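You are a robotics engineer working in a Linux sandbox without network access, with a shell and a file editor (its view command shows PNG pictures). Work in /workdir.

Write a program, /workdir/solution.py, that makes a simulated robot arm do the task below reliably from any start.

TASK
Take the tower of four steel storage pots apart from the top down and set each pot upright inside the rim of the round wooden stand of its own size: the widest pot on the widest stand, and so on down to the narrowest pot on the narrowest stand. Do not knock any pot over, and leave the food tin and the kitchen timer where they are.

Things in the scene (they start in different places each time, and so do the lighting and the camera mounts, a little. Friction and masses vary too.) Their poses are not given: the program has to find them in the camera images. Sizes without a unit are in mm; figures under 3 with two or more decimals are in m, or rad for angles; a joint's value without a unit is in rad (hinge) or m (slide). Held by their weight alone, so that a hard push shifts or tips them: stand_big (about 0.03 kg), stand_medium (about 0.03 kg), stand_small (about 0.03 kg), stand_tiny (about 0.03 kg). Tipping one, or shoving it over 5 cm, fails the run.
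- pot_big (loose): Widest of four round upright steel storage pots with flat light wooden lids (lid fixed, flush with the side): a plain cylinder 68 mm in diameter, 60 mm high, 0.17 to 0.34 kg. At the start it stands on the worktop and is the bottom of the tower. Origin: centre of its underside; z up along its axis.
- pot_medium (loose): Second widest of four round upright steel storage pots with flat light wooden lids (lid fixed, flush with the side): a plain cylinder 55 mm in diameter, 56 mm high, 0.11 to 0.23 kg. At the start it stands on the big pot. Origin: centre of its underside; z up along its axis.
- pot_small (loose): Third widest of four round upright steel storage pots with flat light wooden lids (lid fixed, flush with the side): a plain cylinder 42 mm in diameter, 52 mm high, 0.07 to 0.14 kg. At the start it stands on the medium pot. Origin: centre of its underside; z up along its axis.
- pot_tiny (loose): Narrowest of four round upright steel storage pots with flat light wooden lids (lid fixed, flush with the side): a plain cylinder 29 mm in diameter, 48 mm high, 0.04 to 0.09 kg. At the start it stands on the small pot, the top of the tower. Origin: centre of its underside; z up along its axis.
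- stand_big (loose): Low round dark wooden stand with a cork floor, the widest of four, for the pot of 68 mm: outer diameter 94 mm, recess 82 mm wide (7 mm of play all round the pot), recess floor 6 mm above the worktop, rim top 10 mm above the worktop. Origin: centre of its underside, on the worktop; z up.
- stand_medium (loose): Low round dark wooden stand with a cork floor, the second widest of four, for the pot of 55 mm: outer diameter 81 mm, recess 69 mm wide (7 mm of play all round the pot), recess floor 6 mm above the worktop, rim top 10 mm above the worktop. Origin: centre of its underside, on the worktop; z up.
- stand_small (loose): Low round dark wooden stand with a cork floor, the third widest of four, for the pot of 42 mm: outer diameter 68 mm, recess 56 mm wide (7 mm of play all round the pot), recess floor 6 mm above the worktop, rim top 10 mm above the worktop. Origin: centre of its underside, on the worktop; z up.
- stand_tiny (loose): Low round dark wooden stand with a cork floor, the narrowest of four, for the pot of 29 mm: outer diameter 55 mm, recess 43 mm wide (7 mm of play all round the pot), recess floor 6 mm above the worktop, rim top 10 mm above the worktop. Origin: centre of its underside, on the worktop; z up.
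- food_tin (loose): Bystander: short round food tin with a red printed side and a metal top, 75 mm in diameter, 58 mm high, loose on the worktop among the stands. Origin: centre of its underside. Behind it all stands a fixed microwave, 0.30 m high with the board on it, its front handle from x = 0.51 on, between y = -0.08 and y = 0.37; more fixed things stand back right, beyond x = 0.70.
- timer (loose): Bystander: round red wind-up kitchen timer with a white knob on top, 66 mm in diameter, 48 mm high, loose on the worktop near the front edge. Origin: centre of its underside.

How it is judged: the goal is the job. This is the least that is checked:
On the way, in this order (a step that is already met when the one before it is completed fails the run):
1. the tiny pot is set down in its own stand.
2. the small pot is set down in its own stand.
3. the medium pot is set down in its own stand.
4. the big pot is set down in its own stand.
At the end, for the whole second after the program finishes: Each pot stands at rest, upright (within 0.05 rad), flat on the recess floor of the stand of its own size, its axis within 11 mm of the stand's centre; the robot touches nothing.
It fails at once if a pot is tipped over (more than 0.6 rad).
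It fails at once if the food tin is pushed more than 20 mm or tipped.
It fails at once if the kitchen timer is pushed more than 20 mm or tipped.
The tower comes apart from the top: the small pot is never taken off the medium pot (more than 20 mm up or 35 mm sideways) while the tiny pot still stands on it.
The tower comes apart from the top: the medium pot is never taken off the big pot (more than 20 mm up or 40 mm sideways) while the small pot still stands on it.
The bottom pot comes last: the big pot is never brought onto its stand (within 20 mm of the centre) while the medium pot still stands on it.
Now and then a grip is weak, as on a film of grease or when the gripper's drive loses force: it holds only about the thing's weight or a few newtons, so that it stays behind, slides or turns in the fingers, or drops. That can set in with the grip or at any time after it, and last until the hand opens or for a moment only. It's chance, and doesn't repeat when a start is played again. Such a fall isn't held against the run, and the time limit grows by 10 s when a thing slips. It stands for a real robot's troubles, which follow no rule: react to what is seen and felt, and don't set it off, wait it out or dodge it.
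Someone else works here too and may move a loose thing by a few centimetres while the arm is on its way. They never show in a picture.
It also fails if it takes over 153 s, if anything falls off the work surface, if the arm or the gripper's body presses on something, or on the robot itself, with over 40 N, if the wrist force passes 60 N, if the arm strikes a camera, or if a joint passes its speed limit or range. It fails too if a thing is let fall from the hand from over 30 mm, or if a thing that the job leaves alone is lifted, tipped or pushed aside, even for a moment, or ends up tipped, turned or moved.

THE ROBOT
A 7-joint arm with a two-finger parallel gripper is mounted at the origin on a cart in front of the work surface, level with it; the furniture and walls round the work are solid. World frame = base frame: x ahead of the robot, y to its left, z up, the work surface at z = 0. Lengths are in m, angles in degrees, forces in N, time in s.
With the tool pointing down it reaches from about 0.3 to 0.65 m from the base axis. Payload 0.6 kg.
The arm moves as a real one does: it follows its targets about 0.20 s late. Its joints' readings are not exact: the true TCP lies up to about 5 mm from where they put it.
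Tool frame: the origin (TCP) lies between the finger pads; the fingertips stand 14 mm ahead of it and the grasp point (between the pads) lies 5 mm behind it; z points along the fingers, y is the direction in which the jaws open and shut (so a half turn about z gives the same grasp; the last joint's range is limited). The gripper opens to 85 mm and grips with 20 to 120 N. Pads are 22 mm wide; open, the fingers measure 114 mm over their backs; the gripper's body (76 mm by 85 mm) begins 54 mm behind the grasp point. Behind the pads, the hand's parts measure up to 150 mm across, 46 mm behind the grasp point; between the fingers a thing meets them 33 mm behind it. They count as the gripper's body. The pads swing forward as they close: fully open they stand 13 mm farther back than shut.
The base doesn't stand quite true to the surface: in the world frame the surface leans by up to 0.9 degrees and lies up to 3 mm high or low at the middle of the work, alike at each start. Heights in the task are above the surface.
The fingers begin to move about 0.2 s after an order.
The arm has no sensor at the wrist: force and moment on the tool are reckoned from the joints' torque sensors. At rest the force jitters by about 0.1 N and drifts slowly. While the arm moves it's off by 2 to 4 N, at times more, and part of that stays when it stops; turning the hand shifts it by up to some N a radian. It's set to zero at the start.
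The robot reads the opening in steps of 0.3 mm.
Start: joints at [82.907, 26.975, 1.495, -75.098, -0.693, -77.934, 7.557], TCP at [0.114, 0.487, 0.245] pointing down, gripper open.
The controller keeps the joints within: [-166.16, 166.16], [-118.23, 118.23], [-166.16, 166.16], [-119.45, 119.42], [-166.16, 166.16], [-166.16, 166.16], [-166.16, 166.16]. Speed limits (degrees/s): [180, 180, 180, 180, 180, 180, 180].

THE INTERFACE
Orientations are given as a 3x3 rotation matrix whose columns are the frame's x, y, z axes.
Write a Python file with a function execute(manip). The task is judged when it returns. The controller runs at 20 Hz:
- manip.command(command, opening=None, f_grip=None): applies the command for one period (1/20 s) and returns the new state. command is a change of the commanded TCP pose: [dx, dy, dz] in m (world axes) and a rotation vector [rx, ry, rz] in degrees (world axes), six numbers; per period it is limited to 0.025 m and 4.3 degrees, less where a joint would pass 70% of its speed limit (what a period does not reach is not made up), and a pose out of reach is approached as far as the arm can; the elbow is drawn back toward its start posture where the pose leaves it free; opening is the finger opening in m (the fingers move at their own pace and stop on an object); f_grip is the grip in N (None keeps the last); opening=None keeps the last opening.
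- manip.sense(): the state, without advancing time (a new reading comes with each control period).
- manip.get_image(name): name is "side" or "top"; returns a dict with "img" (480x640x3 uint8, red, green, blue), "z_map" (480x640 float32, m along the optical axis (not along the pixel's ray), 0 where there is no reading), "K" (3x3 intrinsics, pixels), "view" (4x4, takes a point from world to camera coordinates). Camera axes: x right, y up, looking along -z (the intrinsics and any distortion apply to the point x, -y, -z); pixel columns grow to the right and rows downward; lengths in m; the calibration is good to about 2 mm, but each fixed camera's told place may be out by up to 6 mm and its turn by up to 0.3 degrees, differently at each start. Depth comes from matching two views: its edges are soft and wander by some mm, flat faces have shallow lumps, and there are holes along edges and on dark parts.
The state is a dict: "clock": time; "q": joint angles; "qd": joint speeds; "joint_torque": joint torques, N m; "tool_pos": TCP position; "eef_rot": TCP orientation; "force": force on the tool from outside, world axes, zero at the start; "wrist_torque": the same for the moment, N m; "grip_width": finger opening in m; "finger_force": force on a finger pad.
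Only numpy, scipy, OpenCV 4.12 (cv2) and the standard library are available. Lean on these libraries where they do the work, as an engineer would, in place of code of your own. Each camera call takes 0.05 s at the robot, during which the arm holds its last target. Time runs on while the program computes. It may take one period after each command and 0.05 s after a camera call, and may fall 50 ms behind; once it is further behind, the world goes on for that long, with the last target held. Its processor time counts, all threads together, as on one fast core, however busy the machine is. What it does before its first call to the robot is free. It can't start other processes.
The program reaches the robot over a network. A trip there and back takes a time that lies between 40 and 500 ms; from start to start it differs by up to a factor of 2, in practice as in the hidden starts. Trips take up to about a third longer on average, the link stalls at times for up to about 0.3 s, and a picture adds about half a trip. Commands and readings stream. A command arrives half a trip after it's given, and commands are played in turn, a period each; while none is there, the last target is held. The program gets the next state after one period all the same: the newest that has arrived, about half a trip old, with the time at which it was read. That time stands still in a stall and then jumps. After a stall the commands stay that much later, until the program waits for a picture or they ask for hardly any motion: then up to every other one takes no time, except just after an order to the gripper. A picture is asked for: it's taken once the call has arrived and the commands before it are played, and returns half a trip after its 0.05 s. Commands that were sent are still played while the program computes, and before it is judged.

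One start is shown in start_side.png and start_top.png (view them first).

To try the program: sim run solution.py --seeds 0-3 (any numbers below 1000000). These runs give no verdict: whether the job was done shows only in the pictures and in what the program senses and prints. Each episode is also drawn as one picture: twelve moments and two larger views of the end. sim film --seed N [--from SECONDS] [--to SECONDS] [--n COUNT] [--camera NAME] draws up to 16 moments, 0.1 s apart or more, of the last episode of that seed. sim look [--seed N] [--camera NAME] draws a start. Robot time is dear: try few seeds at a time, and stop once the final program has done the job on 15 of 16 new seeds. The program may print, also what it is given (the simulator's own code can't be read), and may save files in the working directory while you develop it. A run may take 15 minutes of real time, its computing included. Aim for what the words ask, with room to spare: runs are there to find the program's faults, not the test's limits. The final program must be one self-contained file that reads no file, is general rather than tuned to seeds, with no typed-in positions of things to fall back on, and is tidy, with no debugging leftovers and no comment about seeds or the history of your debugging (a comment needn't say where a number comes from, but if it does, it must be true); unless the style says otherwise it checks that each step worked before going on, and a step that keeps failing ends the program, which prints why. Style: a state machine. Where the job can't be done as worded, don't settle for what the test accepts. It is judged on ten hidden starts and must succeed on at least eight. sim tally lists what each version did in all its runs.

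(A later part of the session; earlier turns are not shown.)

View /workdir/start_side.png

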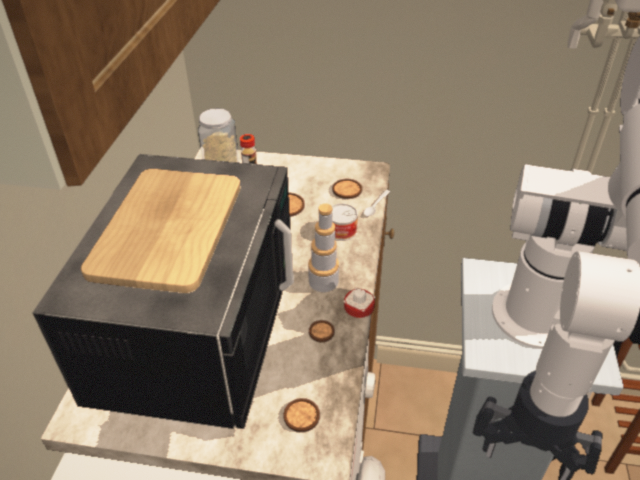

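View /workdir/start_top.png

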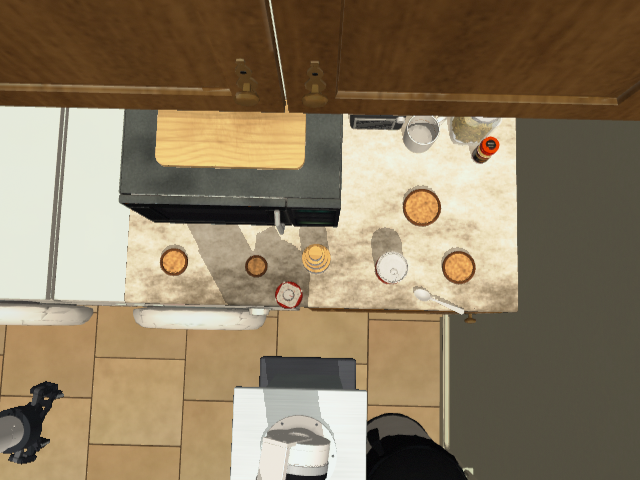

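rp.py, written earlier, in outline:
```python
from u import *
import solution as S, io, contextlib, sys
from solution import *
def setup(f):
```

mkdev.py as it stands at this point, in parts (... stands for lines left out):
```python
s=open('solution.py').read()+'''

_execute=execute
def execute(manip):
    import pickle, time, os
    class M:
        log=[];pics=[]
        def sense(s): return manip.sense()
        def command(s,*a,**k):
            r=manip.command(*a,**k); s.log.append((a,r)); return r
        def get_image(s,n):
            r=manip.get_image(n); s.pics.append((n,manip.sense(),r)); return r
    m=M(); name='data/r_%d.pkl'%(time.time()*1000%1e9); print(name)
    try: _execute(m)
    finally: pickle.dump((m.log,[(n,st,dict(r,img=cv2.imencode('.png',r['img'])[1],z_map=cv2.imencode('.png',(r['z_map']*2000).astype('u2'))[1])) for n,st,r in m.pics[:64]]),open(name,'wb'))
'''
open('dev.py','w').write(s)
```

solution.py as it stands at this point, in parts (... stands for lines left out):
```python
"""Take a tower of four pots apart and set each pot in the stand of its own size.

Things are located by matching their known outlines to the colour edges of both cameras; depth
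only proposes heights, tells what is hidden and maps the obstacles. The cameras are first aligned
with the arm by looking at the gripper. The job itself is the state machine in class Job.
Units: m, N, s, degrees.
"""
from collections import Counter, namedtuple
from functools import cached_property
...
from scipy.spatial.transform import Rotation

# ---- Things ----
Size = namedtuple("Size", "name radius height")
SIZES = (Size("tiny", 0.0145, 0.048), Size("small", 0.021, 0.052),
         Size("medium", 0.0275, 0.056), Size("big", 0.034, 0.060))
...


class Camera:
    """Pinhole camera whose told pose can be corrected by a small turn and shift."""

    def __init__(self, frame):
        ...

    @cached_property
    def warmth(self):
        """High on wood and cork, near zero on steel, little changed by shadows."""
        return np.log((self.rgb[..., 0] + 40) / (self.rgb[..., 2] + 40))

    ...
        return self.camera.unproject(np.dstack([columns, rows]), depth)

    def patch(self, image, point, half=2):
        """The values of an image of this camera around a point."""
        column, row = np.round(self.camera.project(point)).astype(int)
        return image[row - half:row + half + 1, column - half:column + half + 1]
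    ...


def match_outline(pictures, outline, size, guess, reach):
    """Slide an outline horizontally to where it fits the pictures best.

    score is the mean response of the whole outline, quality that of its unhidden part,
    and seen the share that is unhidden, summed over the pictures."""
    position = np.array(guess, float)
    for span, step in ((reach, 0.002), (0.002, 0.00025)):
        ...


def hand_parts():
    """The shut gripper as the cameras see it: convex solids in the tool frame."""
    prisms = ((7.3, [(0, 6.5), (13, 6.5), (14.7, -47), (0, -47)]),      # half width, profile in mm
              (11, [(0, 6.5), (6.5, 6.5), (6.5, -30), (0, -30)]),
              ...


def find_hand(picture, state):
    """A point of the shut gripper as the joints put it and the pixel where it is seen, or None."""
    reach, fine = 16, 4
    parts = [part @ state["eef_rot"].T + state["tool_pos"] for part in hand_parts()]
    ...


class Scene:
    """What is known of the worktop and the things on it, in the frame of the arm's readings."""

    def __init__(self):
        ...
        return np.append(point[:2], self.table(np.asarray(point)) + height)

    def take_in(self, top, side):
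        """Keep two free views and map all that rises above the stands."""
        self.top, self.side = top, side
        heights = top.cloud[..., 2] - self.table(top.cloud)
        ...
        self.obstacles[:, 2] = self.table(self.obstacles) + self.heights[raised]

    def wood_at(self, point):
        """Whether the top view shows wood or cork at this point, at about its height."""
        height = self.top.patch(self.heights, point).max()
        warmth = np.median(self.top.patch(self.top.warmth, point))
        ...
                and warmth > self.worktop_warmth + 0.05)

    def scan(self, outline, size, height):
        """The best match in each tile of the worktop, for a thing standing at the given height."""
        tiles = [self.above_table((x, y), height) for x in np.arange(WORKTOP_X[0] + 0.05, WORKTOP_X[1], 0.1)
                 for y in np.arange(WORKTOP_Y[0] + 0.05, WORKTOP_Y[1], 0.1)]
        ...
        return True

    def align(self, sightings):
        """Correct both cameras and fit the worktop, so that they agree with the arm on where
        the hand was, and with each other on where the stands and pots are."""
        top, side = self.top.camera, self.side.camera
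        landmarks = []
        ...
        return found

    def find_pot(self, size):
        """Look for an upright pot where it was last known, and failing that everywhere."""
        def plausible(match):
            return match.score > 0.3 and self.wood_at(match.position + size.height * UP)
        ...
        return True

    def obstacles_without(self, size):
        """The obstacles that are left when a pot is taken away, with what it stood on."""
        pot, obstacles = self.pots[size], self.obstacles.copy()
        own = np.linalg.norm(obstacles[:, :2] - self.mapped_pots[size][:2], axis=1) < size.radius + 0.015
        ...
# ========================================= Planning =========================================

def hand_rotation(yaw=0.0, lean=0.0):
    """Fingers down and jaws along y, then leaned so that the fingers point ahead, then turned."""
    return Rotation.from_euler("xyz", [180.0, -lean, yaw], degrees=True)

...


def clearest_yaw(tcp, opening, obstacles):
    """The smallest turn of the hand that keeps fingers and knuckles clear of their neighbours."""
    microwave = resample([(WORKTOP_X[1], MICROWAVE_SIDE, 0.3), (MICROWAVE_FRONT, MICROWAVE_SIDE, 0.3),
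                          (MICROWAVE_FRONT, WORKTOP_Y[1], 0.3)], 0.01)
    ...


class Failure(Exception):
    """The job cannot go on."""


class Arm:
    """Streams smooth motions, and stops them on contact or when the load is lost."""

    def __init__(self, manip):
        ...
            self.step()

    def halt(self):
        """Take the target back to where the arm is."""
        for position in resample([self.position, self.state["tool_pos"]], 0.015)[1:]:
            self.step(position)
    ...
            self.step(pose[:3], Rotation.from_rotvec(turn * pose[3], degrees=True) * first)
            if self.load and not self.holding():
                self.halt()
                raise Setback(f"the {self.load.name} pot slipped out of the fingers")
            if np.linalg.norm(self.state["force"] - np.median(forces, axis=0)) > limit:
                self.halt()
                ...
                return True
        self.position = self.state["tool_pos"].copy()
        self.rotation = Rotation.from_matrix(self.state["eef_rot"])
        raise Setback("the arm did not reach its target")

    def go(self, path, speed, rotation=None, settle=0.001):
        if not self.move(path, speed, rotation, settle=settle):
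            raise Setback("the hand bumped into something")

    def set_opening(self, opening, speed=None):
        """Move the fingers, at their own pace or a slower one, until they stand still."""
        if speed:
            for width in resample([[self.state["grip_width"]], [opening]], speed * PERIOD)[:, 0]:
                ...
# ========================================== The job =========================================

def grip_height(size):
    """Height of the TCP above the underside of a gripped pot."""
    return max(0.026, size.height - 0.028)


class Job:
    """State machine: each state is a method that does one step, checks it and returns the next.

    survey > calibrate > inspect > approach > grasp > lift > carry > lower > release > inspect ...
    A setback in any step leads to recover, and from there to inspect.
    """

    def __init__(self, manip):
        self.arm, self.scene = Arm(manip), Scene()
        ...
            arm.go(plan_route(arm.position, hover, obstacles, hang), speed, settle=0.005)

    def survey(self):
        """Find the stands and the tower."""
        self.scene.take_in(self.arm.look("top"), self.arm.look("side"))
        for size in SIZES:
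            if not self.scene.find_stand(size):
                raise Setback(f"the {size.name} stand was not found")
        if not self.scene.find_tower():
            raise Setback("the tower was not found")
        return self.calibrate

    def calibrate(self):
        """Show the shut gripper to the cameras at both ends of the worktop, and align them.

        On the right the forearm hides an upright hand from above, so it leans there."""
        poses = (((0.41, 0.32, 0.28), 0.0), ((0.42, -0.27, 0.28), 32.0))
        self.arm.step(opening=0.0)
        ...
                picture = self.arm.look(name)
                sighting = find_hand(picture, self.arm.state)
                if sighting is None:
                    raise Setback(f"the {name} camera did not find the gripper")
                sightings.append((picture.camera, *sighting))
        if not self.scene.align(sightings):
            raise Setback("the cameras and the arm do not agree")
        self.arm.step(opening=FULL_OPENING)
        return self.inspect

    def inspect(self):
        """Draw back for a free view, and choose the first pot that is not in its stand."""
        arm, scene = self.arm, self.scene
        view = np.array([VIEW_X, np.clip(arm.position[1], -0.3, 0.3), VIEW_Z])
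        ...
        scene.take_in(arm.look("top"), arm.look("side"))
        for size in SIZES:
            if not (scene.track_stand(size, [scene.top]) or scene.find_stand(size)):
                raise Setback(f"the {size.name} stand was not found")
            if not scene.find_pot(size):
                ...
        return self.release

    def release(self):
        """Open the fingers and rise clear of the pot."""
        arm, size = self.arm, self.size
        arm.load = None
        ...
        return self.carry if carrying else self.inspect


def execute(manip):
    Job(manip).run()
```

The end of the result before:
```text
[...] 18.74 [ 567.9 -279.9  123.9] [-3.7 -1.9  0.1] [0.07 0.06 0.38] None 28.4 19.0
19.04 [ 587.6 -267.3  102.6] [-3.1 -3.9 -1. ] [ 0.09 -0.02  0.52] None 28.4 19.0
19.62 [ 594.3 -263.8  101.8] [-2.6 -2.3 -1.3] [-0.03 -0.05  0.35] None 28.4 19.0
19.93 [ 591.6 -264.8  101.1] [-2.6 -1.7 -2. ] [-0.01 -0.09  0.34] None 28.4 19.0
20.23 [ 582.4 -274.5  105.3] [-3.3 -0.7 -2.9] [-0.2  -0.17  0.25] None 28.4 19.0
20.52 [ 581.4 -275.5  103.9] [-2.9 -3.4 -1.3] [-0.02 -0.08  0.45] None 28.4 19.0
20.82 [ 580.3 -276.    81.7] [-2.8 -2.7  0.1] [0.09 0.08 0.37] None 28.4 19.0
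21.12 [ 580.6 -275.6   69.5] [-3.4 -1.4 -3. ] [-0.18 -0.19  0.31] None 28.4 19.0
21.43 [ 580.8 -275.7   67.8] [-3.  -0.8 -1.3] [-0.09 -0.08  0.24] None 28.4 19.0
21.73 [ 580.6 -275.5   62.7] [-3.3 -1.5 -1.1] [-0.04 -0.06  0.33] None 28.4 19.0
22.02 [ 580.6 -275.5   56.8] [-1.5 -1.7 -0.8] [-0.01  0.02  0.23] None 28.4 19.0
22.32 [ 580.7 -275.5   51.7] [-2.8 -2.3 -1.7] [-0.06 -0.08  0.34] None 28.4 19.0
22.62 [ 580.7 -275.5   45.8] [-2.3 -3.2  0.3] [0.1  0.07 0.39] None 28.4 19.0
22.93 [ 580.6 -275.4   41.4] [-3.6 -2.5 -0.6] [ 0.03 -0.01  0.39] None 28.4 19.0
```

```bash
cd /workdir; cat > t2.py <<'E'
from rp import *
cases=[]
for f in sorted(glob.glob('data/r_*')):
    log,p,P,sc=setup(f);ff=np.array([s['finger_force'] for a,s in log]);w=np.array([s['grip_width'] for a,s in log]);X=np.array([s['tool_pos'] for a,s in log])
    for i in [i for i in range(1,len(w)-8) if ff[i-1]>15 and ff[i]<=15 and w[i+8]>w[i]+.004 and w[i-1]>.02]:
        if abs(X[i,1]+.2755)>.001: cases.append(('st',P[-2],P[-1],size_of(w[i-1]),sc.above_table(X[i-1],.006)))
    cases.append(('tw',P[6],P[7],SIZES[0],sc.pots[SIZES[0]]))
def mk(t,kinds):
  def o(size,bearing):
    left, right = bearing - np.pi / 2, bearing + np.pi / 2
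    seam = arc(size.radius, size.height - t, left, np.pi);foot = arc(size.radius, 0.0, right, -np.pi)
    L=[arc(size.radius, size.height, right, np.pi),seam,foot,np.linspace(seam[-1], foot[0], 8),np.linspace(foot[-1], seam[0], 8)]
    return [({'w':'warmth','l':'light'}[k],l) for l,ks in zip(L,kinds) for k in ks]
  return o
for t,kinds in ((.008,'w w w w w'),(.006,'w w w w w'),(.008,'w l l l l'),(.006,'w l l l l'),(.007,'w wl wl wl wl'),(.007,'wl wl wl wl wl'),(.007,'wl wl l l l'),(.007,'w l w w w')):
  o=mk(t,kinds.split());R=[]
  for k,a,b,z,q in cases:
    m=match_outline([a],o,z,q,.03);n=match_outline([b],o,z,q,.03);R.append(np.r_[(m.position-q)[:2]*1e3,m.score,(n.position-q)[:2]*1e3,n.score,q[:2]])
  R=np.array(R);near=abs(R[:,7]-.03)<.13;vis=R[:,6]<.5
  print(t,kinds,'top bad',(np.hypot(R[:,0],R[:,1])>3.5).sum(),'near',np.round(np.sort(R[near,2])[[0,1,2,7]],2),'far',np.round(np.percentile(R[~near,2],[0,50]),2),np.round(np.median(R[:,:2],0),1),'side',np.round(R[vis,3:5].mean(0),1),np.round(R[vis,3:5].std(0),1),np.round(np.percentile(R[vis,5],[0,50]),2))
E
python3 t2.py
```

```text
0.008 w w w w w top bad 4 near [0.16 0.16 0.17 0.24] far [0.23 0.59] [0. 0.] side [-0.3 -1.6] [0.9 1.3] [0.33 0.63]
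0.006 w w w w w top bad 4 near [0.16 0.16 0.17 0.24] far [0.24 0.58] [ 0.  -0.2] side [-0.4 -1.1] [0.9 1.3] [0.29 0.61]
0.008 w l l l l top bad 8 near [0.12 0.14 0.15 0.2 ] far [0.21 0.51] [0.2 0. ] side [-0.3 -3.5] [8.1 6.5] [0.17 0.4 ]
0.006 w l l l l top bad 8 near [0.13 0.14 0.15 0.19] far [0.21 0.51] [0. 0.] side [-0.2 -3.2] [8.2 4.3] [0.17 0.43]
0.007 w wl wl wl wl top bad 1 near [0.09 0.11 0.14 0.27] far [0.29 0.54] [ 0.  -0.2] side [-0.  -3.1] [0.8 1.5] [0.25 0.48]
0.007 wl wl wl wl wl top bad 0 near [0.18 0.22 0.25 0.34] far [0.35 0.44] [-0.2 -0.2] side [ 0.  -3.2] [0.8 1.9] [0.19 0.39]
0.007 wl wl l l l top bad 1 near [0.15 0.17 0.2  0.31] far [0.3  0.39] [ 0.  -0.2] side [-1.  -3.8] [5.6 2.6] [0.16 0.37]
0.007 w l w w w top bad 3 near [0.26 0.27 0.32 0.43] far [0.36 0.62] [ 0.2 -0.2] side [-0.1 -3.4] [0.9 1.4] [0.29 0.5 ]
```

```bash
cd /workdir; sed -i "s/^for t,kinds in .*/for t,kinds in [(.006,k) for k in ('w l w w w','wl l w w w','l l w w w','wl wl w w w','wl l wl w w','wl ll w w w','l l wl w w')]:/" t2.py; python3 t2.py
```

```text
0.006 w l w w w top bad 2 near [0.26 0.28 0.32 0.43] far [0.36 0.63] [ 0.  -0.2] side [-0.1 -3.2] [0.9 1.3] [0.31 0.51]
0.006 wl l w w w top bad 0 near [0.34 0.39 0.39 0.47] far [0.29 0.48] [-0.2 -0.2] side [-0.  -3.3] [1.  1.9] [0.27 0.38]
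0.006 l l w w w top bad 8 near [0.23 0.6  0.62 0.7 ] far [0.23 0.52] [-0.7 -0.5] side [ 0.2 -4.7] [1.  2.4] [0.22 0.35]
0.006 wl wl w w w top bad 0 near [0.28 0.34 0.34 0.42] far [0.34 0.48] [ 0.  -0.2] side [-0.1 -2.6] [0.9 1.8] [0.32 0.43]
0.006 wl l wl w w top bad 0 near [0.28 0.31 0.33 0.4 ] far [0.34 0.47] [-0.2 -0.2] side [-1.  -4.1] [5.6 3.5] [0.16 0.38]
0.006 wl ll w w w top bad 0 near [0.37 0.44 0.45 0.52] far [0.32 0.53] [ 0.  -0.2] side [ 0.2 -4.3] [1.  1.9] [0.27 0.39]
0.006 l l wl w w top bad 2 near [0.33 0.4  0.41 0.55] far [0.31 0.48] [-0.5 -0.2] side [-0.8 -5.1] [5.6 3.3] [0.17 0.36]
```

```bash
cd /workdir; cat > solution.py <<'E'
"""Take a tower of four pots apart and set each pot in the stand of its own size.

Things are located by matching their known outlines to the colour edges of both cameras; depth
only checks heights, tells what is hidden and maps the obstacles. The cameras are first aligned
with the arm by looking at the gripper. The job itself is the state machine in class Job.
Units: m, N, s, degrees.
"""
from collections import Counter, namedtuple
from functools import cached_property

import cv2
import numpy as np
from scipy.ndimage import gaussian_filter1d
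from scipy.optimize import least_squares
from scipy.spatial.transform import Rotation

# ---- Things ----
Size = namedtuple("Size", "name radius height")
SIZES = (Size("tiny", 0.0145, 0.048), Size("small", 0.021, 0.052),
         Size("medium", 0.0275, 0.056), Size("big", 0.034, 0.060))
LID_THICKNESS = 0.006
RECESS_PLAY, RIM_WIDTH = 0.007, 0.006
FLOOR_HEIGHT, RIM_HEIGHT = 0.006, 0.010
TIN_HEIGHT = 0.058

# ---- Room ----
WORKTOP_X, WORKTOP_Y = (0.36, 0.70), (-0.48, 0.43)
MICROWAVE_FRONT, MICROWAVE_SIDE, MICROWAVE_HEIGHT = 0.51, -0.08, 0.30
LANE_X, LANE_END_Y = 0.455, -0.17       # the hand passes the microwave no farther out than this
CEILING = 0.245                         # highest TCP that keeps the wrist under the wall cabinet
VIEW_X, VIEW_Y, VIEW_Z = 0.27, (-0.15, 0.30), 0.27      # here the arm hides nothing on the worktop

# ---- Robot ----
PERIOD = 0.05
START_POSITION = (0.114, 0.487, 0.245)
FULL_OPENING = 0.085
TIP_AHEAD = 0.014                       # shut fingertips ahead of the TCP
GRIP_FORCE, WEAK_GRIP_FORCE = 40.0, 32.0
BUMP_FORCE, TOUCH_FORCE = 15.0, 5.0
TRAVEL_SPEED, CARRY_SPEED, NEAR_SPEED, SLOW_SPEED, CREEP_SPEED = 0.30, 0.15, 0.05, 0.02, 0.008
TURN_SPEED = 50.0
FAR_RADIUS, FAR_LEAN = 0.60, 6.0        # far out, the hand leans back to gain reach

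# ---- Job ----
LIFT = 0.045                            # longer than the pads' overlap with a pot
CARRY_CLEARANCE = 0.04                  # leaves room for a pot that slides down in the fingers
HOVER = 0.075                           # a pot held this high leaves its stand in view
MAX_SLIDE = 0.008
SEATED_WITHIN = 0.005
MAX_TRIES = 5

UP = np.array([0.0, 0.0, 1.0])


# ========================================= Pictures =========================================

def gradient(image):
    return np.dstack([cv2.Sobel(image, cv2.CV_32F, dx, 1 - dx, scale=1 / 8) for dx in (1, 0)])


def edge_field(image):
    """Gradient scaled by the local contrast: nearly 1 long on any clear edge, lit or in shade."""
    field = gradient(cv2.GaussianBlur(image, (0, 0), 0.6))
    strength = np.hypot(field[..., 0], field[..., 1])
    contrast = cv2.blur(cv2.dilate(strength, np.ones((3, 3))), (3, 3))
    return field / (contrast + 0.04)[..., None]


class Camera:
    """Pinhole camera whose told pose can be corrected by a small turn and shift."""

    def __init__(self, frame):
        self.K, self.told_view = frame["K"], frame["view"]
        self.correct(np.zeros(6))

    def correct(self, correction):
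        told = self.told_view[:3, :3]
        self.axes = Rotation.from_rotvec(correction[:3]).as_matrix() @ told
        self.position = correction[3:] - told.T @ self.told_view[:3, 3]

    def depth(self, points):
        return (self.position - points) @ self.axes[2]

    def project(self, points):
        local = (points - self.position) @ self.axes.T * (1, -1, -1)
        return local[..., :2] / local[..., 2:] * np.diag(self.K)[:2] + self.K[:2, 2]

    def unproject(self, pixels, depth):
        rays = (pixels - self.K[:2, 2]) / np.diag(self.K)[:2]
        local = np.concatenate([rays, np.ones_like(rays[..., :1])], -1) * depth[..., None]
        return local * (1, -1, -1) @ self.axes + self.position

    def at_height(self, pixel, z):
        ray = self.unproject(np.asarray(pixel), np.array(1.0)) - self.position
        return self.position + ray * (z - self.position[2]) / ray[2]


class Picture:
    """One frame of a camera and the images derived from it."""

    def __init__(self, camera, frame):
        self.camera = camera
        self.rgb = frame["img"].astype(np.float32)
        self.z_map = frame["z_map"]

    @cached_property
    def warmth(self):
        """High on wood and cork, near zero on steel, little changed by shadows."""
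        return np.log((self.rgb[..., 0] + 40) / (self.rgb[..., 2] + 40))

    @cached_property
    def edges(self):
        return {"light": edge_field(np.sqrt(self.rgb[..., 1]) / 4),
                "warmth": edge_field(self.warmth * 2)}

    @cached_property
    def sight(self):
        """The depth up to which the view is free, generous at the depth map's soft edges."""
        return cv2.dilate(self.z_map, np.ones((5, 5))) + 0.03

    @cached_property
    def cloud(self):
        rows, columns = np.indices(self.z_map.shape)
        depth = np.where(self.z_map > 0, self.z_map, np.nan)
        return self.camera.unproject(np.dstack([columns, rows]), depth)

    def patch(self, image, point):
        """The values of an image of this camera around a point."""
        return cv2.getRectSubPix(image, (5, 5), tuple(self.camera.project(point)))


# ========================================= Outlines =========================================
# An outline is a list of (edge kind, polyline) about a thing's origin, as seen from a direction.
# The lighter or warmer side lies to the left of each polyline.

def arc(radius, z, start, sweep):
    angles = start + np.linspace(0, sweep, 1 + round(abs(sweep) / np.pi * 18))
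    return np.column_stack([radius * np.cos(angles), radius * np.sin(angles), 0 * angles + z])


def half_circles(view):
    """Start angles of the near and the far half of a circle."""
    return np.arctan2(view[1], view[0]) + np.array([-np.pi / 2, np.pi / 2])


def stand_outline(size, view):
    near, far = half_circles(view)
    inner = size.radius + RECESS_PLAY
    outer = inner + RIM_WIDTH
    return [("light", arc(inner, RIM_HEIGHT, near, np.pi)),
            ("light", arc(inner, FLOOR_HEIGHT, far, np.pi)),
            ("warmth", arc(outer, 0.0, near, np.pi)),
            ("warmth", arc(outer, RIM_HEIGHT, far, np.pi))]


def pot_outline(size, view):
    near, far = half_circles(view)
    lid = arc(size.radius, size.height, far, np.pi)
    seam = arc(size.radius, size.height - LID_THICKNESS, near, np.pi)
    foot = arc(size.radius, 0.0, far, -np.pi)
    outline = [("warmth", lid), ("warmth", foot), ("warmth", np.linspace(seam[-1], foot[0], 8)),
               ("warmth", np.linspace(foot[-1], seam[0], 8))]
    # From straight above little steel shows, and a lid stands out from cork only by being lighter.
    from_above = view[2] > 2 * np.hypot(view[0], view[1])
    return outline + ([("light", lid), ("light", seam)] if from_above else [("warmth", seam)])


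def outline_fit(picture, outline, size, origin, offsets):
    """For each offset of a thing from the origin, the share of its outline that is found on
    edges and the share that is not hidden."""
    camera = picture.camera
    shifts = camera.project(origin + offsets) - camera.project(origin)
    nearer = offsets @ camera.axes[2]
    found = unhidden = total = 0.0
    for kind, line in outline(size, camera.position - origin):
        middles = origin + (line[1:] + line[:-1]) / 2
        normals = np.diff(camera.project(origin + line), axis=0)[:, ::-1] * (1, -1)
        lengths = np.linalg.norm(normals, axis=1)
        pixels = (camera.project(middles) + shifts[:, None]).astype(np.float32)
        sight = cv2.remap(picture.sight, pixels, None, cv2.INTER_NEAREST)
        visible = sight > camera.depth(middles) - nearer[:, None]
        field = cv2.remap(picture.edges[kind], pixels, None, cv2.INTER_LINEAR)
        found = found + (field * visible[..., None]).reshape(len(offsets), -1) @ normals.ravel()
        unhidden = unhidden + visible @ lengths
        total += lengths.sum()
    return np.array([found, unhidden]) / total


Match = namedtuple("Match", "position support quality")


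def match_outline(pictures, outline, size, guess, reach):
    """Slide an outline horizontally to where it fits the pictures best.

    support is the share of the outline that is found, summed over the pictures;
    quality is that share of the part which is not hidden."""
    position = np.array(guess, float)
    for span, step in ((reach, 0.002), (0.002, 0.00025)):
        ticks = np.arange(-span, span + step / 2, step)
        offsets = np.stack(np.meshgrid(ticks, ticks, [0.0]), -1).reshape(-1, 3)
        found, unhidden = sum(outline_fit(p, outline, size, position, offsets) for p in pictures)
        best = np.argmax(found)
        position = position + offsets[best]
    return Match(position, found[best], found[best] / (unhidden[best] + 1e-9))


def measure_slide(picture, size, origin):
    """How far below the origin a held pot is seen to hang; 0 if the picture does not show it."""
    grid = np.meshgrid(np.linspace(-0.004, 0.004, 9), [0.0], np.arange(0.004, -LIFT, -0.001))
    offsets = np.stack(grid, -1).reshape(-1, 3)
    found, _ = outline_fit(picture, pot_outline, size, origin, offsets)
    return -offsets[np.argmax(found), 2] if found.max() > 0.18 else 0.0


def hand_parts():
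    """The shut gripper as the cameras see it: convex solids in the tool frame."""
    prisms = ((7.3, [(0, 6.5), (13, 6.5), (14.7, -47), (0, -47)]),      # half width, profile in mm
              (11, [(0, 6.5), (6.5, 6.5), (6.5, -30), (0, -30)]),
              (11, [(0, -34), (32, -34), (62, -74), (53, -103), (0, -103)]),
              (17, [(0, -52), (19, -52), (19, -118), (0, -118)]))
    parts = [np.array([(x, side * y, z) for x in (-half, half) for y, z in profile]) / 1000
             for half, profile in prisms for side in (-1, 1)]
    return parts + [np.vstack([arc(0.037, z, 0, 2 * np.pi) for z in (-0.1155, -0.1585)])]


def find_hand(picture, state):
    """A point of the shut gripper as the joints put it and the pixel where it is seen, or None."""
    reach, oversampling = 16, 4
    parts = [picture.camera.project(part @ state["eef_rot"].T + state["tool_pos"])
             for part in hand_parts()]
    low, high = np.vstack(parts).min(0).astype(int) - 4, np.vstack(parts).max(0).astype(int) + 5
    mask = np.full((high - low)[::-1] * oversampling, 255, np.uint8)
    for pixels in parts:
        corners = np.round(((pixels - low + 0.5) * oversampling - 0.5) * 16).astype(np.int32)
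        cv2.fillConvexPoly(mask, cv2.convexHull(corners), 0, shift=4)
    mask = cv2.resize(mask, tuple(high - low), interpolation=cv2.INTER_AREA)
    template = gradient(cv2.GaussianBlur(mask.astype(np.float32), (0, 0), 0.5))
    window = picture.edges["light"][low[1] - reach:high[1] + reach, low[0] - reach:high[0] + reach]
    score = cv2.matchTemplate(window, template, cv2.TM_CCORR)
    score /= np.linalg.norm(template, axis=2).sum()
    _, peak, _, (x, y) = cv2.minMaxLoc(score)
    if peak < 0.2 or min(x, y) == 0 or max(x, y) == 2 * reach:
        return None
    subpixel = [(a - c) / (2 * (a - 2 * b + c))
                for a, b, c in (score[y, x - 1:x + 2], score[y - 1:y + 2, x])]
    point = state["tool_pos"] - 0.05 * state["eef_rot"][:, 2]
    return point, picture.camera.project(point) + (x - reach, y - reach) + subpixel


# ========================================= The scene ========================================

def over_worktop(points):
    x, y = points[..., 0], points[..., 1]
    return ((WORKTOP_X[0] < x) & (x < WORKTOP_X[1]) & (WORKTOP_Y[0] < y) & (y < WORKTOP_Y[1])
            & ((x < MICROWAVE_FRONT - 0.01) | (y < MICROWAVE_SIDE - 0.02)))


class Scene:
    """What is known of the worktop and the things on it, in the frame of the arm's readings."""

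    def __init__(self):
        self.plane = np.zeros(3)        # height in the middle, slopes along x and y
        self.stands, self.pots = {}, {}
        self.top = self.side = None     # the last pictures with a free view, and what they show:
        self.heights = self.bare = self.obstacles = self.worktop_warmth = None
        self.mapped_pots = {}

    def table(self, points):
        return self.plane[0] + (points[..., :2] - (np.mean(WORKTOP_X), 0.0)) @ self.plane[1:]

    def above_table(self, point, height=0.0):
        return np.append(point[:2], self.table(np.asarray(point)) + height)

    def height_of(self, point):
        return point[2] - self.table(point)

    def take_in(self, top, side):
        """Keep two free views and map all that rises above the stands."""
        self.top, self.side = top, side
        heights = top.cloud[..., 2] - self.table(top.cloud)
        inside = over_worktop(top.cloud) & (heights > -0.04) & (heights < 0.25)
        heights = np.where(inside, heights - np.median(heights[inside]), 0.0)
        self.heights = cv2.medianBlur(heights.astype(np.float32), 3)
        self.bare = inside & (np.abs(self.heights) < 0.012)
        self.worktop_warmth = np.median(top.warmth[self.bare])
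        raised = inside & (self.heights > 0.02)
        self.obstacles = top.cloud[raised]
        self.obstacles[:, 2] = self.table(self.obstacles) + self.heights[raised]

    def obstacles_without(self, size):
        """The obstacles that are left when a pot is taken away, with what it stood on."""
        pot, obstacles = self.mapped_pots[size], self.obstacles.copy()
        own = np.linalg.norm(obstacles[:, :2] - pot[:2], axis=1) < size.radius + 0.015
        obstacles[own, 2] = np.minimum(obstacles[own, 2], pot[2])
        return obstacles

    def wood_at(self, point):
        """Whether the top view shows wood or cork at this point, at about its height."""
        height = self.top.patch(self.heights, point).max()
        warmth = np.median(self.top.patch(self.top.warmth, point))
        return abs(height - self.height_of(point)) < 0.022 and warmth > self.worktop_warmth + 0.05

    def scan(self, outline, size, height):
        """The best match in each tile of the worktop, for a thing standing at the given height."""
        reach = 0.05
        xs, ys = (np.arange(low + reach, high + reach, 2 * reach)
                  for low, high in (WORKTOP_X, WORKTOP_Y))
        tiles = [self.above_table((x, y), height) for x in xs for y in ys]
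        return [match_outline([self.top], outline, size, tile, reach)
                for tile in tiles if over_worktop(tile - 0.9 * reach)]

    def find_stand(self, size):
        matches = [m for m in self.scan(stand_outline, size, 0.0)
                   if m.support > 0.45 and self.wood_at(m.position + FLOOR_HEIGHT * UP)]
        if matches:
            self.stands[size] = self.above_table(max(matches, key=lambda m: m.support).position)
        return bool(matches)

    def find_tower(self):
        row, column = np.unravel_index(cv2.blur(self.heights, (5, 5)).argmax(), self.heights.shape)
        height = sum(size.height for size in SIZES)
        if abs(self.heights[row, column] - height) > 0.03:
            return False
        axis = self.top.camera.at_height((column, row), height)
        for size in SIZES:
            height -= size.height
            guess = self.above_table(axis, height)
            self.pots[size] = match_outline([self.top], pot_outline, size, guess, 0.012).position
        return True

    def find_pot(self, size):
        """Look for an upright pot where it was last known, and failing that everywhere."""
        def plausible(match):
            return match.support > 0.25 and self.wood_at(match.position + size.height * UP)

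        views = [self.top, self.side]
        match = match_outline(views, pot_outline, size, self.pots[size], 0.055)
        if not plausible(match):
            others = np.array([pot for other, pot in self.pots.items() if other != size])
            matches = [match_outline(views, pot_outline, size, m.position, 0.004)
                       for height in (FLOOR_HEIGHT / 2, TIN_HEIGHT)
                       for m in self.scan(pot_outline, size, height)
                       if plausible(m) and np.linalg.norm(others - m.position, axis=1).min() > 0.03]
            if not matches:
                return False
            match = max(matches, key=lambda m: m.support)
        self.pots[size] = self.mapped_pots[size] = match.position
        return True

    def follow(self, things, size, pictures):
        """Follow a stand or pot that may have been moved. False if too little of it is seen.

        A glimpse is enough to confirm its place, but not to change it."""
        outline = stand_outline if things is self.stands else pot_outline
        match = match_outline(pictures, outline, size, things[size], 0.055)
        moved = np.linalg.norm(match.position - things[size]) > 0.004
        if match.quality < 0.3 or match.support < (0.35 if moved else 0.1):
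            return False
        if moved or match.support > 0.6:
            things[size] = self.above_table(match.position, self.height_of(things[size]))
        return True

    def off_centre(self, size):
        """Distance of a pot's underside from the middle of its stand's floor."""
        return np.linalg.norm(self.pots[size] - self.stands[size] - FLOOR_HEIGHT * UP)

    def landmarks(self):
        """Top pixel, side pixel and height of each stand and pot that both cameras see well."""
        for outline, things in ((stand_outline, self.stands), (pot_outline, self.pots)):
            for size, position in things.items():
                above = match_outline([self.top], outline, size, position, 0.004)
                aside = match_outline([self.side], outline, size, position, 0.03)
                if above.support > 0.35 and aside.support > 0.3:
                    middle = UP * (FLOOR_HEIGHT if things is self.stands else size.height / 2)
                    yield (self.top.camera.project(above.position + middle),
                           self.side.camera.project(aside.position + middle),
                           self.height_of(position + middle))

    def align(self, sightings):
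        """Correct both cameras and fit the worktop, so that they agree with the arm on where
        the hand was, and with each other on where the stands and pots are."""
        top, side = self.top.camera, self.side.camera
        landmarks = list(self.landmarks())
        seen_at = [(things, size, top.project(position), self.height_of(position))
                   for things in (self.stands, self.pots) for size, position in things.items()]
        rows, columns = (index[::20] for index in np.nonzero(self.bare))
        bare_pixels, bare_depths = np.column_stack([columns, rows]), self.top.z_map[rows, columns]
        camera_spread = [0.004] * 3 + [0.005] * 3
        spread = np.array(camera_spread * 2 + [0.005, 0.01, 0.01])
        pixel_spread, slope_spread = 0.5, (0.004, 0.002)

        def locate(pixel, height):
            return top.at_height(pixel, self.table(top.at_height(pixel, height)) + height)

        def misfit(unknowns):
            top_correction, side_correction, self.plane = np.split(unknowns * spread, [6, 12])
            top.correct(top_correction)
            side.correct(side_correction)
            pixels = [camera.project(point) - pixel for camera, point, pixel in sightings]
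            pixels += [side.project(locate(above, height)) - aside
                       for above, aside, height in landmarks]
            x, y, z = top.unproject(bare_pixels, bare_depths).T
            slopes = np.linalg.lstsq(np.column_stack([x, y, np.ones_like(x)]), z, rcond=None)[0][:2]
            return np.concatenate([unknowns, np.ravel(pixels) / pixel_spread,
                                   (slopes - self.plane[1:]) / slope_spread])

        fit = least_squares(misfit, np.zeros(len(spread)), loss="soft_l1", f_scale=2.0)
        errors = misfit(fit.x)[len(spread):]
        for things, size, pixel, height in seen_at:
            things[size] = locate(pixel, height)
        return len(landmarks) >= 2 and np.sqrt(np.mean(errors ** 2)) < 2.0


# ========================================= Planning =========================================

def hand_rotation(yaw=0.0, lean=0.0):
    """Fingers down and jaws along y, then leaned so that the fingers point ahead, then turned."""
    return Rotation.from_euler("xyz", [180.0, -lean, yaw], degrees=True)


def grip_height(size):
    """Height of the TCP above the underside of a gripped pot."""
    return max(0.026, size.height - 0.028)


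def loose_opening(size):
    return min(2 * size.radius + 0.016, FULL_OPENING)


def resample(corners, spacing):
    corners = np.asarray(corners, float)
    along = np.append(0.0, np.cumsum(np.linalg.norm(np.diff(corners, axis=0), axis=1)))
    marks = np.linspace(0.0, along[-1], 2 + int(along[-1] / spacing))
    return np.column_stack([np.interp(marks, along, values) for values in corners.T])


def plan_route(start, goal, obstacles, headroom, floor=None):
    """TCP path round the microwave that stays `headroom` above the obstacles.

    Between them it runs straight or, if a floor is given, at that height."""
    margin, slope = 0.06, 1.5
    corners = [start[:2], goal[:2]]
    if max(start[1], goal[1]) > LANE_END_Y and abs(start[1] - goal[1]) > 0.06:
        corners[1:1] = [(min(end[0], LANE_X), end[1]) for end in (start, goal)]
    ground = resample(corners, 0.005)
    tops = np.vstack([obstacles + headroom * UP, start, goal])
    widths = np.append(np.full(len(obstacles), margin), [0.0, 0.0])
    distance = np.linalg.norm(ground[:, None] - tops[:, :2], axis=2)
    z = np.max(tops[:, 2] - slope * np.maximum(distance - widths, 0.0), axis=1)
    z = np.maximum(z, np.linspace(start[2], goal[2], len(z)) if floor is None else floor)
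    z = np.minimum(z, np.where(ground[:, 0] > MICROWAVE_FRONT, CEILING, np.inf))
    return np.column_stack([ground, z])


def clearest_yaw(tcp, opening, obstacles):
    """The smallest turn of the hand that keeps fingers and knuckles clear of their neighbours."""
    microwave = resample([(WORKTOP_X[1], MICROWAVE_SIDE, MICROWAVE_HEIGHT),
                          (MICROWAVE_FRONT, MICROWAVE_SIDE, MICROWAVE_HEIGHT),
                          (MICROWAVE_FRONT, WORKTOP_Y[1], MICROWAVE_HEIGHT)], 0.01)
    points = np.vstack([obstacles, microwave]) - tcp
    fingers = ((0.014, opening / 2 + 0.015), -TIP_AHEAD)        # half sizes, underside
    knuckles = ((0.02, 0.075), 0.02)

    def merit(yaw):
        local = Rotation.from_euler("z", -yaw, degrees=True).apply(points)
        outside = [np.maximum(np.abs(local[local[:, 2] > underside, :2]) - half, 0.0)
                   for half, underside in (fingers, knuckles)]
        return min(np.linalg.norm(np.vstack(outside), axis=1).min(), 0.015) - 5e-5 * abs(yaw)

    return max(range(-90, 91, 15), key=merit)


# ========================================== Motion ==========================================

class Setback(Exception):
    """A step did not work, but may after backing away and looking again."""


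class Failure(Exception):
    """The job cannot go on."""


class Arm:
    """Streams smooth motions, and stops them on contact or when the load is lost."""

    def __init__(self, manip):
        self.manip = manip
        self.state = manip.sense()
        heading = self.state["eef_rot"][:, 0]
        self.position = np.array(START_POSITION)        # the commanded pose
        self.rotation = hand_rotation(np.degrees(np.arctan2(heading[1], heading[0])))
        self.load = None                                # the size of the pot in the hand
        self.cameras = {}

    def look(self, name):
        frame = self.manip.get_image(name)
        self.state = self.manip.sense()
        return Picture(self.cameras.setdefault(name, Camera(frame)), frame)

    def holding(self):
        return bool(self.load) and abs(self.state["grip_width"] - 2 * self.load.radius) < 0.004

    def grip_is_weak(self):
        return self.state["finger_force"] < WEAK_GRIP_FORCE

    def step(self, position=None, rotation=None, opening=None):
        position = self.position if position is None else position
        rotation = self.rotation if rotation is None else rotation
        turn = (rotation * self.rotation.inv()).as_rotvec(degrees=True)
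        command = np.append(position - self.position, turn)
        self.state = self.manip.command(command, opening, GRIP_FORCE)
        self.position, self.rotation = position, rotation

    def halt(self):
        """Take the target back to where the arm is."""
        for position in resample([self.position, self.state["tool_pos"]], 0.015)[1:]:
            self.step(position)

    def move(self, path, speed, rotation=None, within=0.003, limit=BUMP_FORCE, until=None):
        """Follow a path until the arm is `within` of its end.

        False if stopped early, by a force over `limit` or because until() came true."""
        first = self.rotation
        last = first if rotation is None else rotation
        turn = (last * first.inv()).as_rotvec(degrees=True)
        points = resample(np.vstack([self.position, path]), 0.0002)
        duration = max(len(points) * 0.0002 / speed, np.linalg.norm(turn) / TURN_SPEED)
        ramp = 2 + round(12 * speed)
        progress = np.pad(np.linspace(0.0, 1.0, 2 + int(duration / PERIOD)), ramp, mode="edge")
        points = points[np.round(progress * (len(points) - 1)).astype(int)]
        poses = gaussian_filter1d(np.column_stack([points, progress]), ramp / 2, axis=0,
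                                  mode="nearest", radius=ramp)
        forces = [self.state["force"]]
        for count in range(len(poses) + round(2.0 / PERIOD)):
            pose = poses[min(count, len(poses) - 1)]
            self.step(pose[:3], Rotation.from_rotvec(turn * pose[3], degrees=True) * first)
            if self.load and not self.holding():
                raise Setback(f"the {self.load.name} pot slipped out of the fingers")
            pushed = np.linalg.norm(self.state["force"] - np.median(forces, axis=0)) > limit
            if pushed or (until and until()):
                self.halt()
                return False
            forces.append(self.state["force"])
            if count >= len(poses) and np.linalg.norm(self.state["tool_pos"] - pose[:3]) < within:
                return True
        # The controller has cut the commands short, so its target is where the arm now stands.
        self.position = self.state["tool_pos"].copy()
        self.rotation = Rotation.from_matrix(self.state["eef_rot"])
        raise Setback("the arm did not reach its target")

    def go(self, path, speed, rotation=None, within=0.003):
        """A move in which no contact is expected."""
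        if not self.move(path, speed, rotation, within):
            raise Setback("the hand bumped into something")

    def touch_down(self, seat):
        """Lower the load until it is felt to rest, at most a little past where that should be."""
        if self.move([seat + 0.008 * UP], SLOW_SPEED, within=0.01, limit=1.5 * TOUCH_FORCE):
            self.move([seat - 0.004 * UP], CREEP_SPEED, within=0.005, limit=TOUCH_FORCE)

    def set_opening(self, opening, speed=None):
        """Move the fingers, at their own pace or a slower one, until they stand still."""
        if speed:
            for width in resample([[self.state["grip_width"]], [opening]], speed * PERIOD)[:, 0]:
                self.step(opening=width)
        widths = []
        for _ in range(round(2.0 / PERIOD)):
            self.step(opening=opening)
            widths.append(self.state["grip_width"])
            blocked = len(widths) > 0.5 / PERIOD and np.ptp(widths[-5:]) < 0.0005
            if blocked or abs(widths[-1] - opening) < 0.002:
                break

    def let_go(self):
        opening, self.load = loose_opening(self.load), None
        self.set_opening(opening, speed=0.04)
        if self.state["grip_width"] < opening - 0.004:
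            raise Setback("the fingers did not open")


# ========================================== The job =========================================

class Job:
    """State machine: each state is a method that does one step, checks it and returns the next.

    survey > calibrate > inspect, then for each pot
    approach > reach > grip > lift > carry > lower > release > inspect.
    A weak grip leads to regrip, and any setback to recover.
    """

    def __init__(self, manip):
        self.arm, self.scene = Arm(manip), Scene()
        self.size = SIZES[0]            # the pot being worked on
        self.lean = 0.0
        self.grip_point = None
        self.set_down = set()           # pots that were put in place, rather than dropped there
        self.tries = Counter()

    def run(self):
        state = self.survey
        try:
            while state:
                try:
                    state = state()
                except Setback as setback:
                    self.count_retry(state.__name__, setback)
                    state = state if state in (self.survey, self.calibrate) else self.recover
        except Failure as failure:
            self.report(f"stopped: {failure}")

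    def report(self, message):
        print(f"{self.arm.state['clock']:5.1f} s  {message}")

    def count_retry(self, step, reason):
        self.report(f"{step}: {reason}")
        self.tries[step, self.size] += 1
        if self.tries[step, self.size] >= MAX_TRIES:
            raise Failure(f"{step} failed {MAX_TRIES} times: {reason}")

    def look(self):
        return self.arm.look("top"), self.arm.look("side")

    def check_target(self, things, obstacles, headroom, speed):
        """See whether the pot or stand below the hand was moved, and hover where it now is.

        If it is hidden, step to the left, where the arm is out of the top camera's way."""
        arm, scene, size = self.arm, self.scene, self.size
        target = things[size]
        offset = arm.position - target
        if not scene.follow(things, size, self.look()):
            y = min(max(target[1] + 0.10, 0.6 * target[1] + 0.09), WORKTOP_Y[1] - 0.04)
            aside = np.array([min(arm.position[0], LANE_X), y, arm.position[2]])
            arm.go(plan_route(arm.position, aside, obstacles, headroom), speed, within=0.005)
            if not scene.follow(things, size, self.look()):
                raise Setback("the target is not where it was")
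        hover = things[size] + offset
        if np.linalg.norm(hover - arm.position) > 0.004:
            arm.go(plan_route(arm.position, hover, obstacles, headroom), speed, within=0.005)

    # ---- States ----

    def survey(self):
        """Find the stands and the tower."""
        self.scene.take_in(*self.look())
        for size in SIZES:
            if not self.scene.find_stand(size):
                raise Setback(f"the {size.name} stand was not found")
        if not self.scene.find_tower():
            raise Setback("the tower was not found")
        return self.calibrate

    def calibrate(self):
        """Show the shut gripper to the cameras at both ends of the worktop, and align them.

        On the right the forearm hides an upright hand from above, so it leans there."""
        self.arm.step(opening=0.0)
        sightings = []
        for position, lean in (((0.41, 0.32, 0.28), 0.0), ((0.42, -0.27, 0.28), 32.0)):
            self.arm.go([position], TRAVEL_SPEED, hand_rotation(lean=lean), within=0.001)
            for name in ("top", "side"):
                picture = self.arm.look(name)
                sighting = find_hand(picture, self.arm.state)
                if sighting is None:
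                    raise Setback(f"the {name} camera did not find the gripper")
                sightings.append((picture.camera, *sighting))
        if not self.scene.align(sightings):
            raise Setback("the cameras and the arm do not agree")
        return self.inspect

    def inspect(self):
        """Draw back for a free view, and choose the first pot that is not in its stand."""
        arm, scene = self.arm, self.scene
        view = np.array([VIEW_X, np.clip(arm.position[1], *VIEW_Y), VIEW_Z])
        route = plan_route(arm.position, view, scene.obstacles, TIP_AHEAD + 0.035)
        arm.go(route, TRAVEL_SPEED, hand_rotation(), within=0.01)
        scene.take_in(*self.look())
        for size in SIZES:
            if not (scene.follow(scene.stands, size, [scene.top]) or scene.find_stand(size)):
                raise Setback(f"the {size.name} stand was not found")
            if not scene.find_pot(size):
                raise Setback(f"the {size.name} pot was not found standing upright")
            if size not in self.set_down or scene.off_centre(size) > SEATED_WITHIN:
                self.size = size
                if size in self.set_down:
                    self.set_down.remove(size)
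                    self.count_retry("placing", f"the {size.name} pot is not centred in its stand")
                return self.approach
        gaps = ", ".join(f"{size.name} {scene.off_centre(size) * 1000:.1f}" for size in SIZES)
        self.report(f"done: each pot stands in its stand (mm off centre: {gaps})")
        return None

    def approach(self):
        """Hover before and above the pot with the fingers open."""
        arm, scene, size = self.arm, self.scene, self.size
        pot, stand = scene.pots[size], scene.stands[size]
        self.lean = FAR_LEAN if max(np.hypot(*pot[:2]), np.hypot(*stand[:2])) > FAR_RADIUS else 0.0
        headroom = 0.027
        hover = pot + (-0.04, 0.0, size.height + headroom)
        arm.step(opening=FULL_OPENING)
        route = plan_route(arm.position, hover, scene.obstacles, headroom)
        arm.go(route, TRAVEL_SPEED, hand_rotation(lean=self.lean))
        self.check_target(scene.pots, scene.obstacles, headroom, TRAVEL_SPEED)
        return self.reach

    def reach(self):
        """Put the open fingers round the pot."""
        arm, size, pot = self.arm, self.size, self.scene.pots[self.size]
        self.grip_point = pot + grip_height(size) * UP
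        yaw = clearest_yaw(self.grip_point, FULL_OPENING, self.scene.obstacles_without(size))
        arm.go([pot + (size.height + 0.012) * UP], CARRY_SPEED, hand_rotation(yaw, self.lean))
        arm.go([self.grip_point], NEAR_SPEED, within=0.0015)
        arm.set_opening(loose_opening(size))
        return self.grip

    def grip(self):
        """Close gently, to just under the pot's width so that losing it does not snap them shut."""
        arm, size = self.arm, self.size
        arm.set_opening(2 * size.radius - 0.007, speed=0.03)
        arm.load = size
        if not arm.holding():
            raise Setback(f"the fingers stopped at {arm.state['grip_width'] * 1000:.0f} mm")
        if arm.grip_is_weak():
            self.count_retry("grip", f"only {arm.state['finger_force']:.0f} N on the pads")
            return self.regrip
        return self.lift

    def lift(self):
        """Lift straight up, and check by feel and by sight that the pot comes along."""
        arm, size = self.arm, self.size
        if not arm.move([self.grip_point + LIFT * UP], NEAR_SPEED, until=arm.grip_is_weak):
            self.count_retry("lift", "the grip weakened or the pot caught on something")
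            return self.regrip
        picture = arm.look("side")
        slide = measure_slide(picture, size, arm.state["tool_pos"] - grip_height(size) * UP)
        if slide > MAX_SLIDE or arm.grip_is_weak():
            self.count_retry("lift", f"the pot is held poorly and slid {slide * 1000:.0f} mm")
            return self.regrip
        return self.carry

    def regrip(self):
        """Put the pot back where it stood, and let go for a fresh grip."""
        arm = self.arm
        if arm.position[2] > self.grip_point[2] + 0.001:
            arm.move([self.grip_point], SLOW_SPEED, limit=1.5 * TOUCH_FORCE)
        arm.let_go()
        arm.go([self.grip_point], NEAR_SPEED, within=0.0015)
        return self.grip

    def carry(self):
        """Carry the pot low over the worktop to above its stand."""
        arm, scene, size = self.arm, self.scene, self.size
        stand, obstacles = scene.stands[size], scene.obstacles_without(size)
        headroom = grip_height(size) + CARRY_CLEARANCE
        hover = stand + (HOVER + grip_height(size)) * UP
        floor = stand[2] + RIM_HEIGHT + headroom
        route = plan_route(arm.position, hover, obstacles, headroom, floor)
        arm.go(route, CARRY_SPEED, hand_rotation(lean=self.lean))
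        self.check_target(scene.stands, obstacles, headroom, CARRY_SPEED)
        return self.lower

    def lower(self):
        """Lower the pot into the stand until it touches down."""
        arm, scene, size = self.arm, self.scene, self.size
        seat = scene.stands[size] + (FLOOR_HEIGHT + grip_height(size)) * UP
        yaw = clearest_yaw(seat, loose_opening(size), scene.obstacles_without(size))
        arm.go([seat + CARRY_CLEARANCE * UP], 2 * NEAR_SPEED, hand_rotation(yaw, self.lean))
        arm.touch_down(seat)
        scene.pots[size] = scene.above_table(seat, FLOOR_HEIGHT)
        return self.release

    def release(self):
        """Open the fingers and rise clear of the pot."""
        self.arm.let_go()
        self.set_down.add(self.size)
        self.arm.go([self.arm.position + 0.06 * UP], CARRY_SPEED, within=0.01)
        return self.inspect

    def recover(self):
        """Back away upward: to carry on if the pot is still in the hand, else to look for it."""
        arm = self.arm
        if not arm.holding():
            arm.load = None
            arm.step(opening=FULL_OPENING)
        rise = np.clip(CEILING - arm.position[2], 0.0, 0.03 if arm.load else 0.06)
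        arm.move([arm.position + rise * UP], 2 * NEAR_SPEED, within=0.005, limit=2 * BUMP_FORCE)
        return self.carry if arm.load else self.inspect


def execute(manip):
    Job(manip).run()
E
cat > mkdev.py <<'E'
import sys
s=open('solution.py').read()+'''

_execute=execute
def _dbg(*a): print('DBG',*a)
_follow=Scene.follow
def follow(self,things,size,pictures):
    old=things[size].copy();m=match_outline(pictures,stand_outline if things is self.stands else pot_outline,size,old,.055);r=_follow(self,things,size,pictures)
    d=(m.position-old)[:2]*1000
    if not r or np.hypot(*d)>2.5 or m.support<.3:_dbg('follow','stand' if things is self.stands else 'pot',size.name,np.round(d,1),np.round(m[1:],2),r)
    return r
Scene.follow=follow
_td=Arm.touch_down
def td(self,seat):
    _td(self,seat);_dbg(round(self.state['clock'],1),'touch',self.load.name,np.round(seat[:2],2),round((self.state['tool_pos']-seat)[2]*1000,1),round(self.state['finger_force']))
Arm.touch_down=td
_cy=clearest_yaw
def clearest_yaw(*a):
    y=_cy(*a)
    if y:_dbg('yaw',y)
    return y
'''+(open(sys.argv[1]).read() if len(sys.argv)>1 else '')+'''
def execute(manip):
    import pickle, time, os
    class M:
        log=[];pics=[]
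        def sense(s): return manip.sense()
        def command(s,*a,**k):
            r=manip.command(*a,**k); s.log.append((a,r)); return r
        def get_image(s,n):
            r=manip.get_image(n); s.pics.append((n,manip.sense(),r)); return r
    m=M(); name='data/s_%d.pkl'%(time.time()*1000%1e9); print(name)
    try: _execute(m)
    finally: pickle.dump((m.log,[(n,st,dict(r,img=cv2.imencode('.png',r['img'])[1],z_map=cv2.imencode('.png',(r['z_map']*2000).astype('u2'))[1])) for n,st,r in m.pics[:64]]),open(name,'wb'))
'''
open('dev.py','w').write(s)
E
python3 mkdev.py; cat > t3.py <<'E'
from rp import *
import time
for f in sorted(glob.glob('data/r_*')):
    t=time.time();log,p,P,sc=setup(f);o=[]
    sc.take_in(P[6],P[7]);o.append((sc.find_pot(SIZES[0]),len(list(sc.landmarks()))))
    sc.take_in(P[-2],P[-1])
    for z in SIZES:
        a=sc.follow(sc.stands,z,[sc.top]);b=sc.find_pot(z);sc.pots[z][2]=sc.table(sc.pots[z])+.006;b=sc.find_pot(z);o.append((a,b,round(sc.off_centre(z)*1e3,1).item()))
    for i,(n,s,r) in enumerate(p):
      if n=='side' and i>5 and p[i-1][0]=='side':
        z=size_of(s['grip_width']);o.append(round(1e3*measure_slide(P[i],z,s['tool_pos']-grip_height(z)*UP)))
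    print(o,round(time.time()-t,1))
E
python3 t3.py
```

```text
[(True, 3), (True, True, 0.9), (True, True, 3.3), (True, True, 2.0), (True, True, 2.9), -3, 0, 5, 0] 2.9
[(True, 3), (True, True, 2.2), (True, True, 2.0), (True, True, 0.4), (True, True, 1.3), 1, 0, 0, 1] 2.9
[(True, 4), (True, True, 0.3), (True, True, 1.1), (True, True, 0.9), (True, True, 4.9), -4, 23, -2, -1] 2.8
[(True, 3), (True, True, 5.4), (True, True, 2.3), (True, True, 2.1), (True, True, 3.1), -1, 1, 5, 2] 2.8
[(True, 2), (True, True, 1.1), (True, True, 1.2), (True, True, 1.2), (True, True, 1.6), -3, 4, 1, 1] 2.8
[(True, 3), (True, True, 1.3), (True, True, 0.5), (True, True, 0.7), (True, True, 2.7), 0, 2, 0, 1] 2.9
[(True, 3), (True, True, 1.1), (True, True, 2.8), (True, True, 1.2), (True, True, 2.2), -3, -2, 0, -2] 2.8
[(True, 3), (True, True, 1.4), (True, True, 4.1), (True, True, 2.4), (True, True, 3.1), -4, -4, 0, 0] 2.8
```

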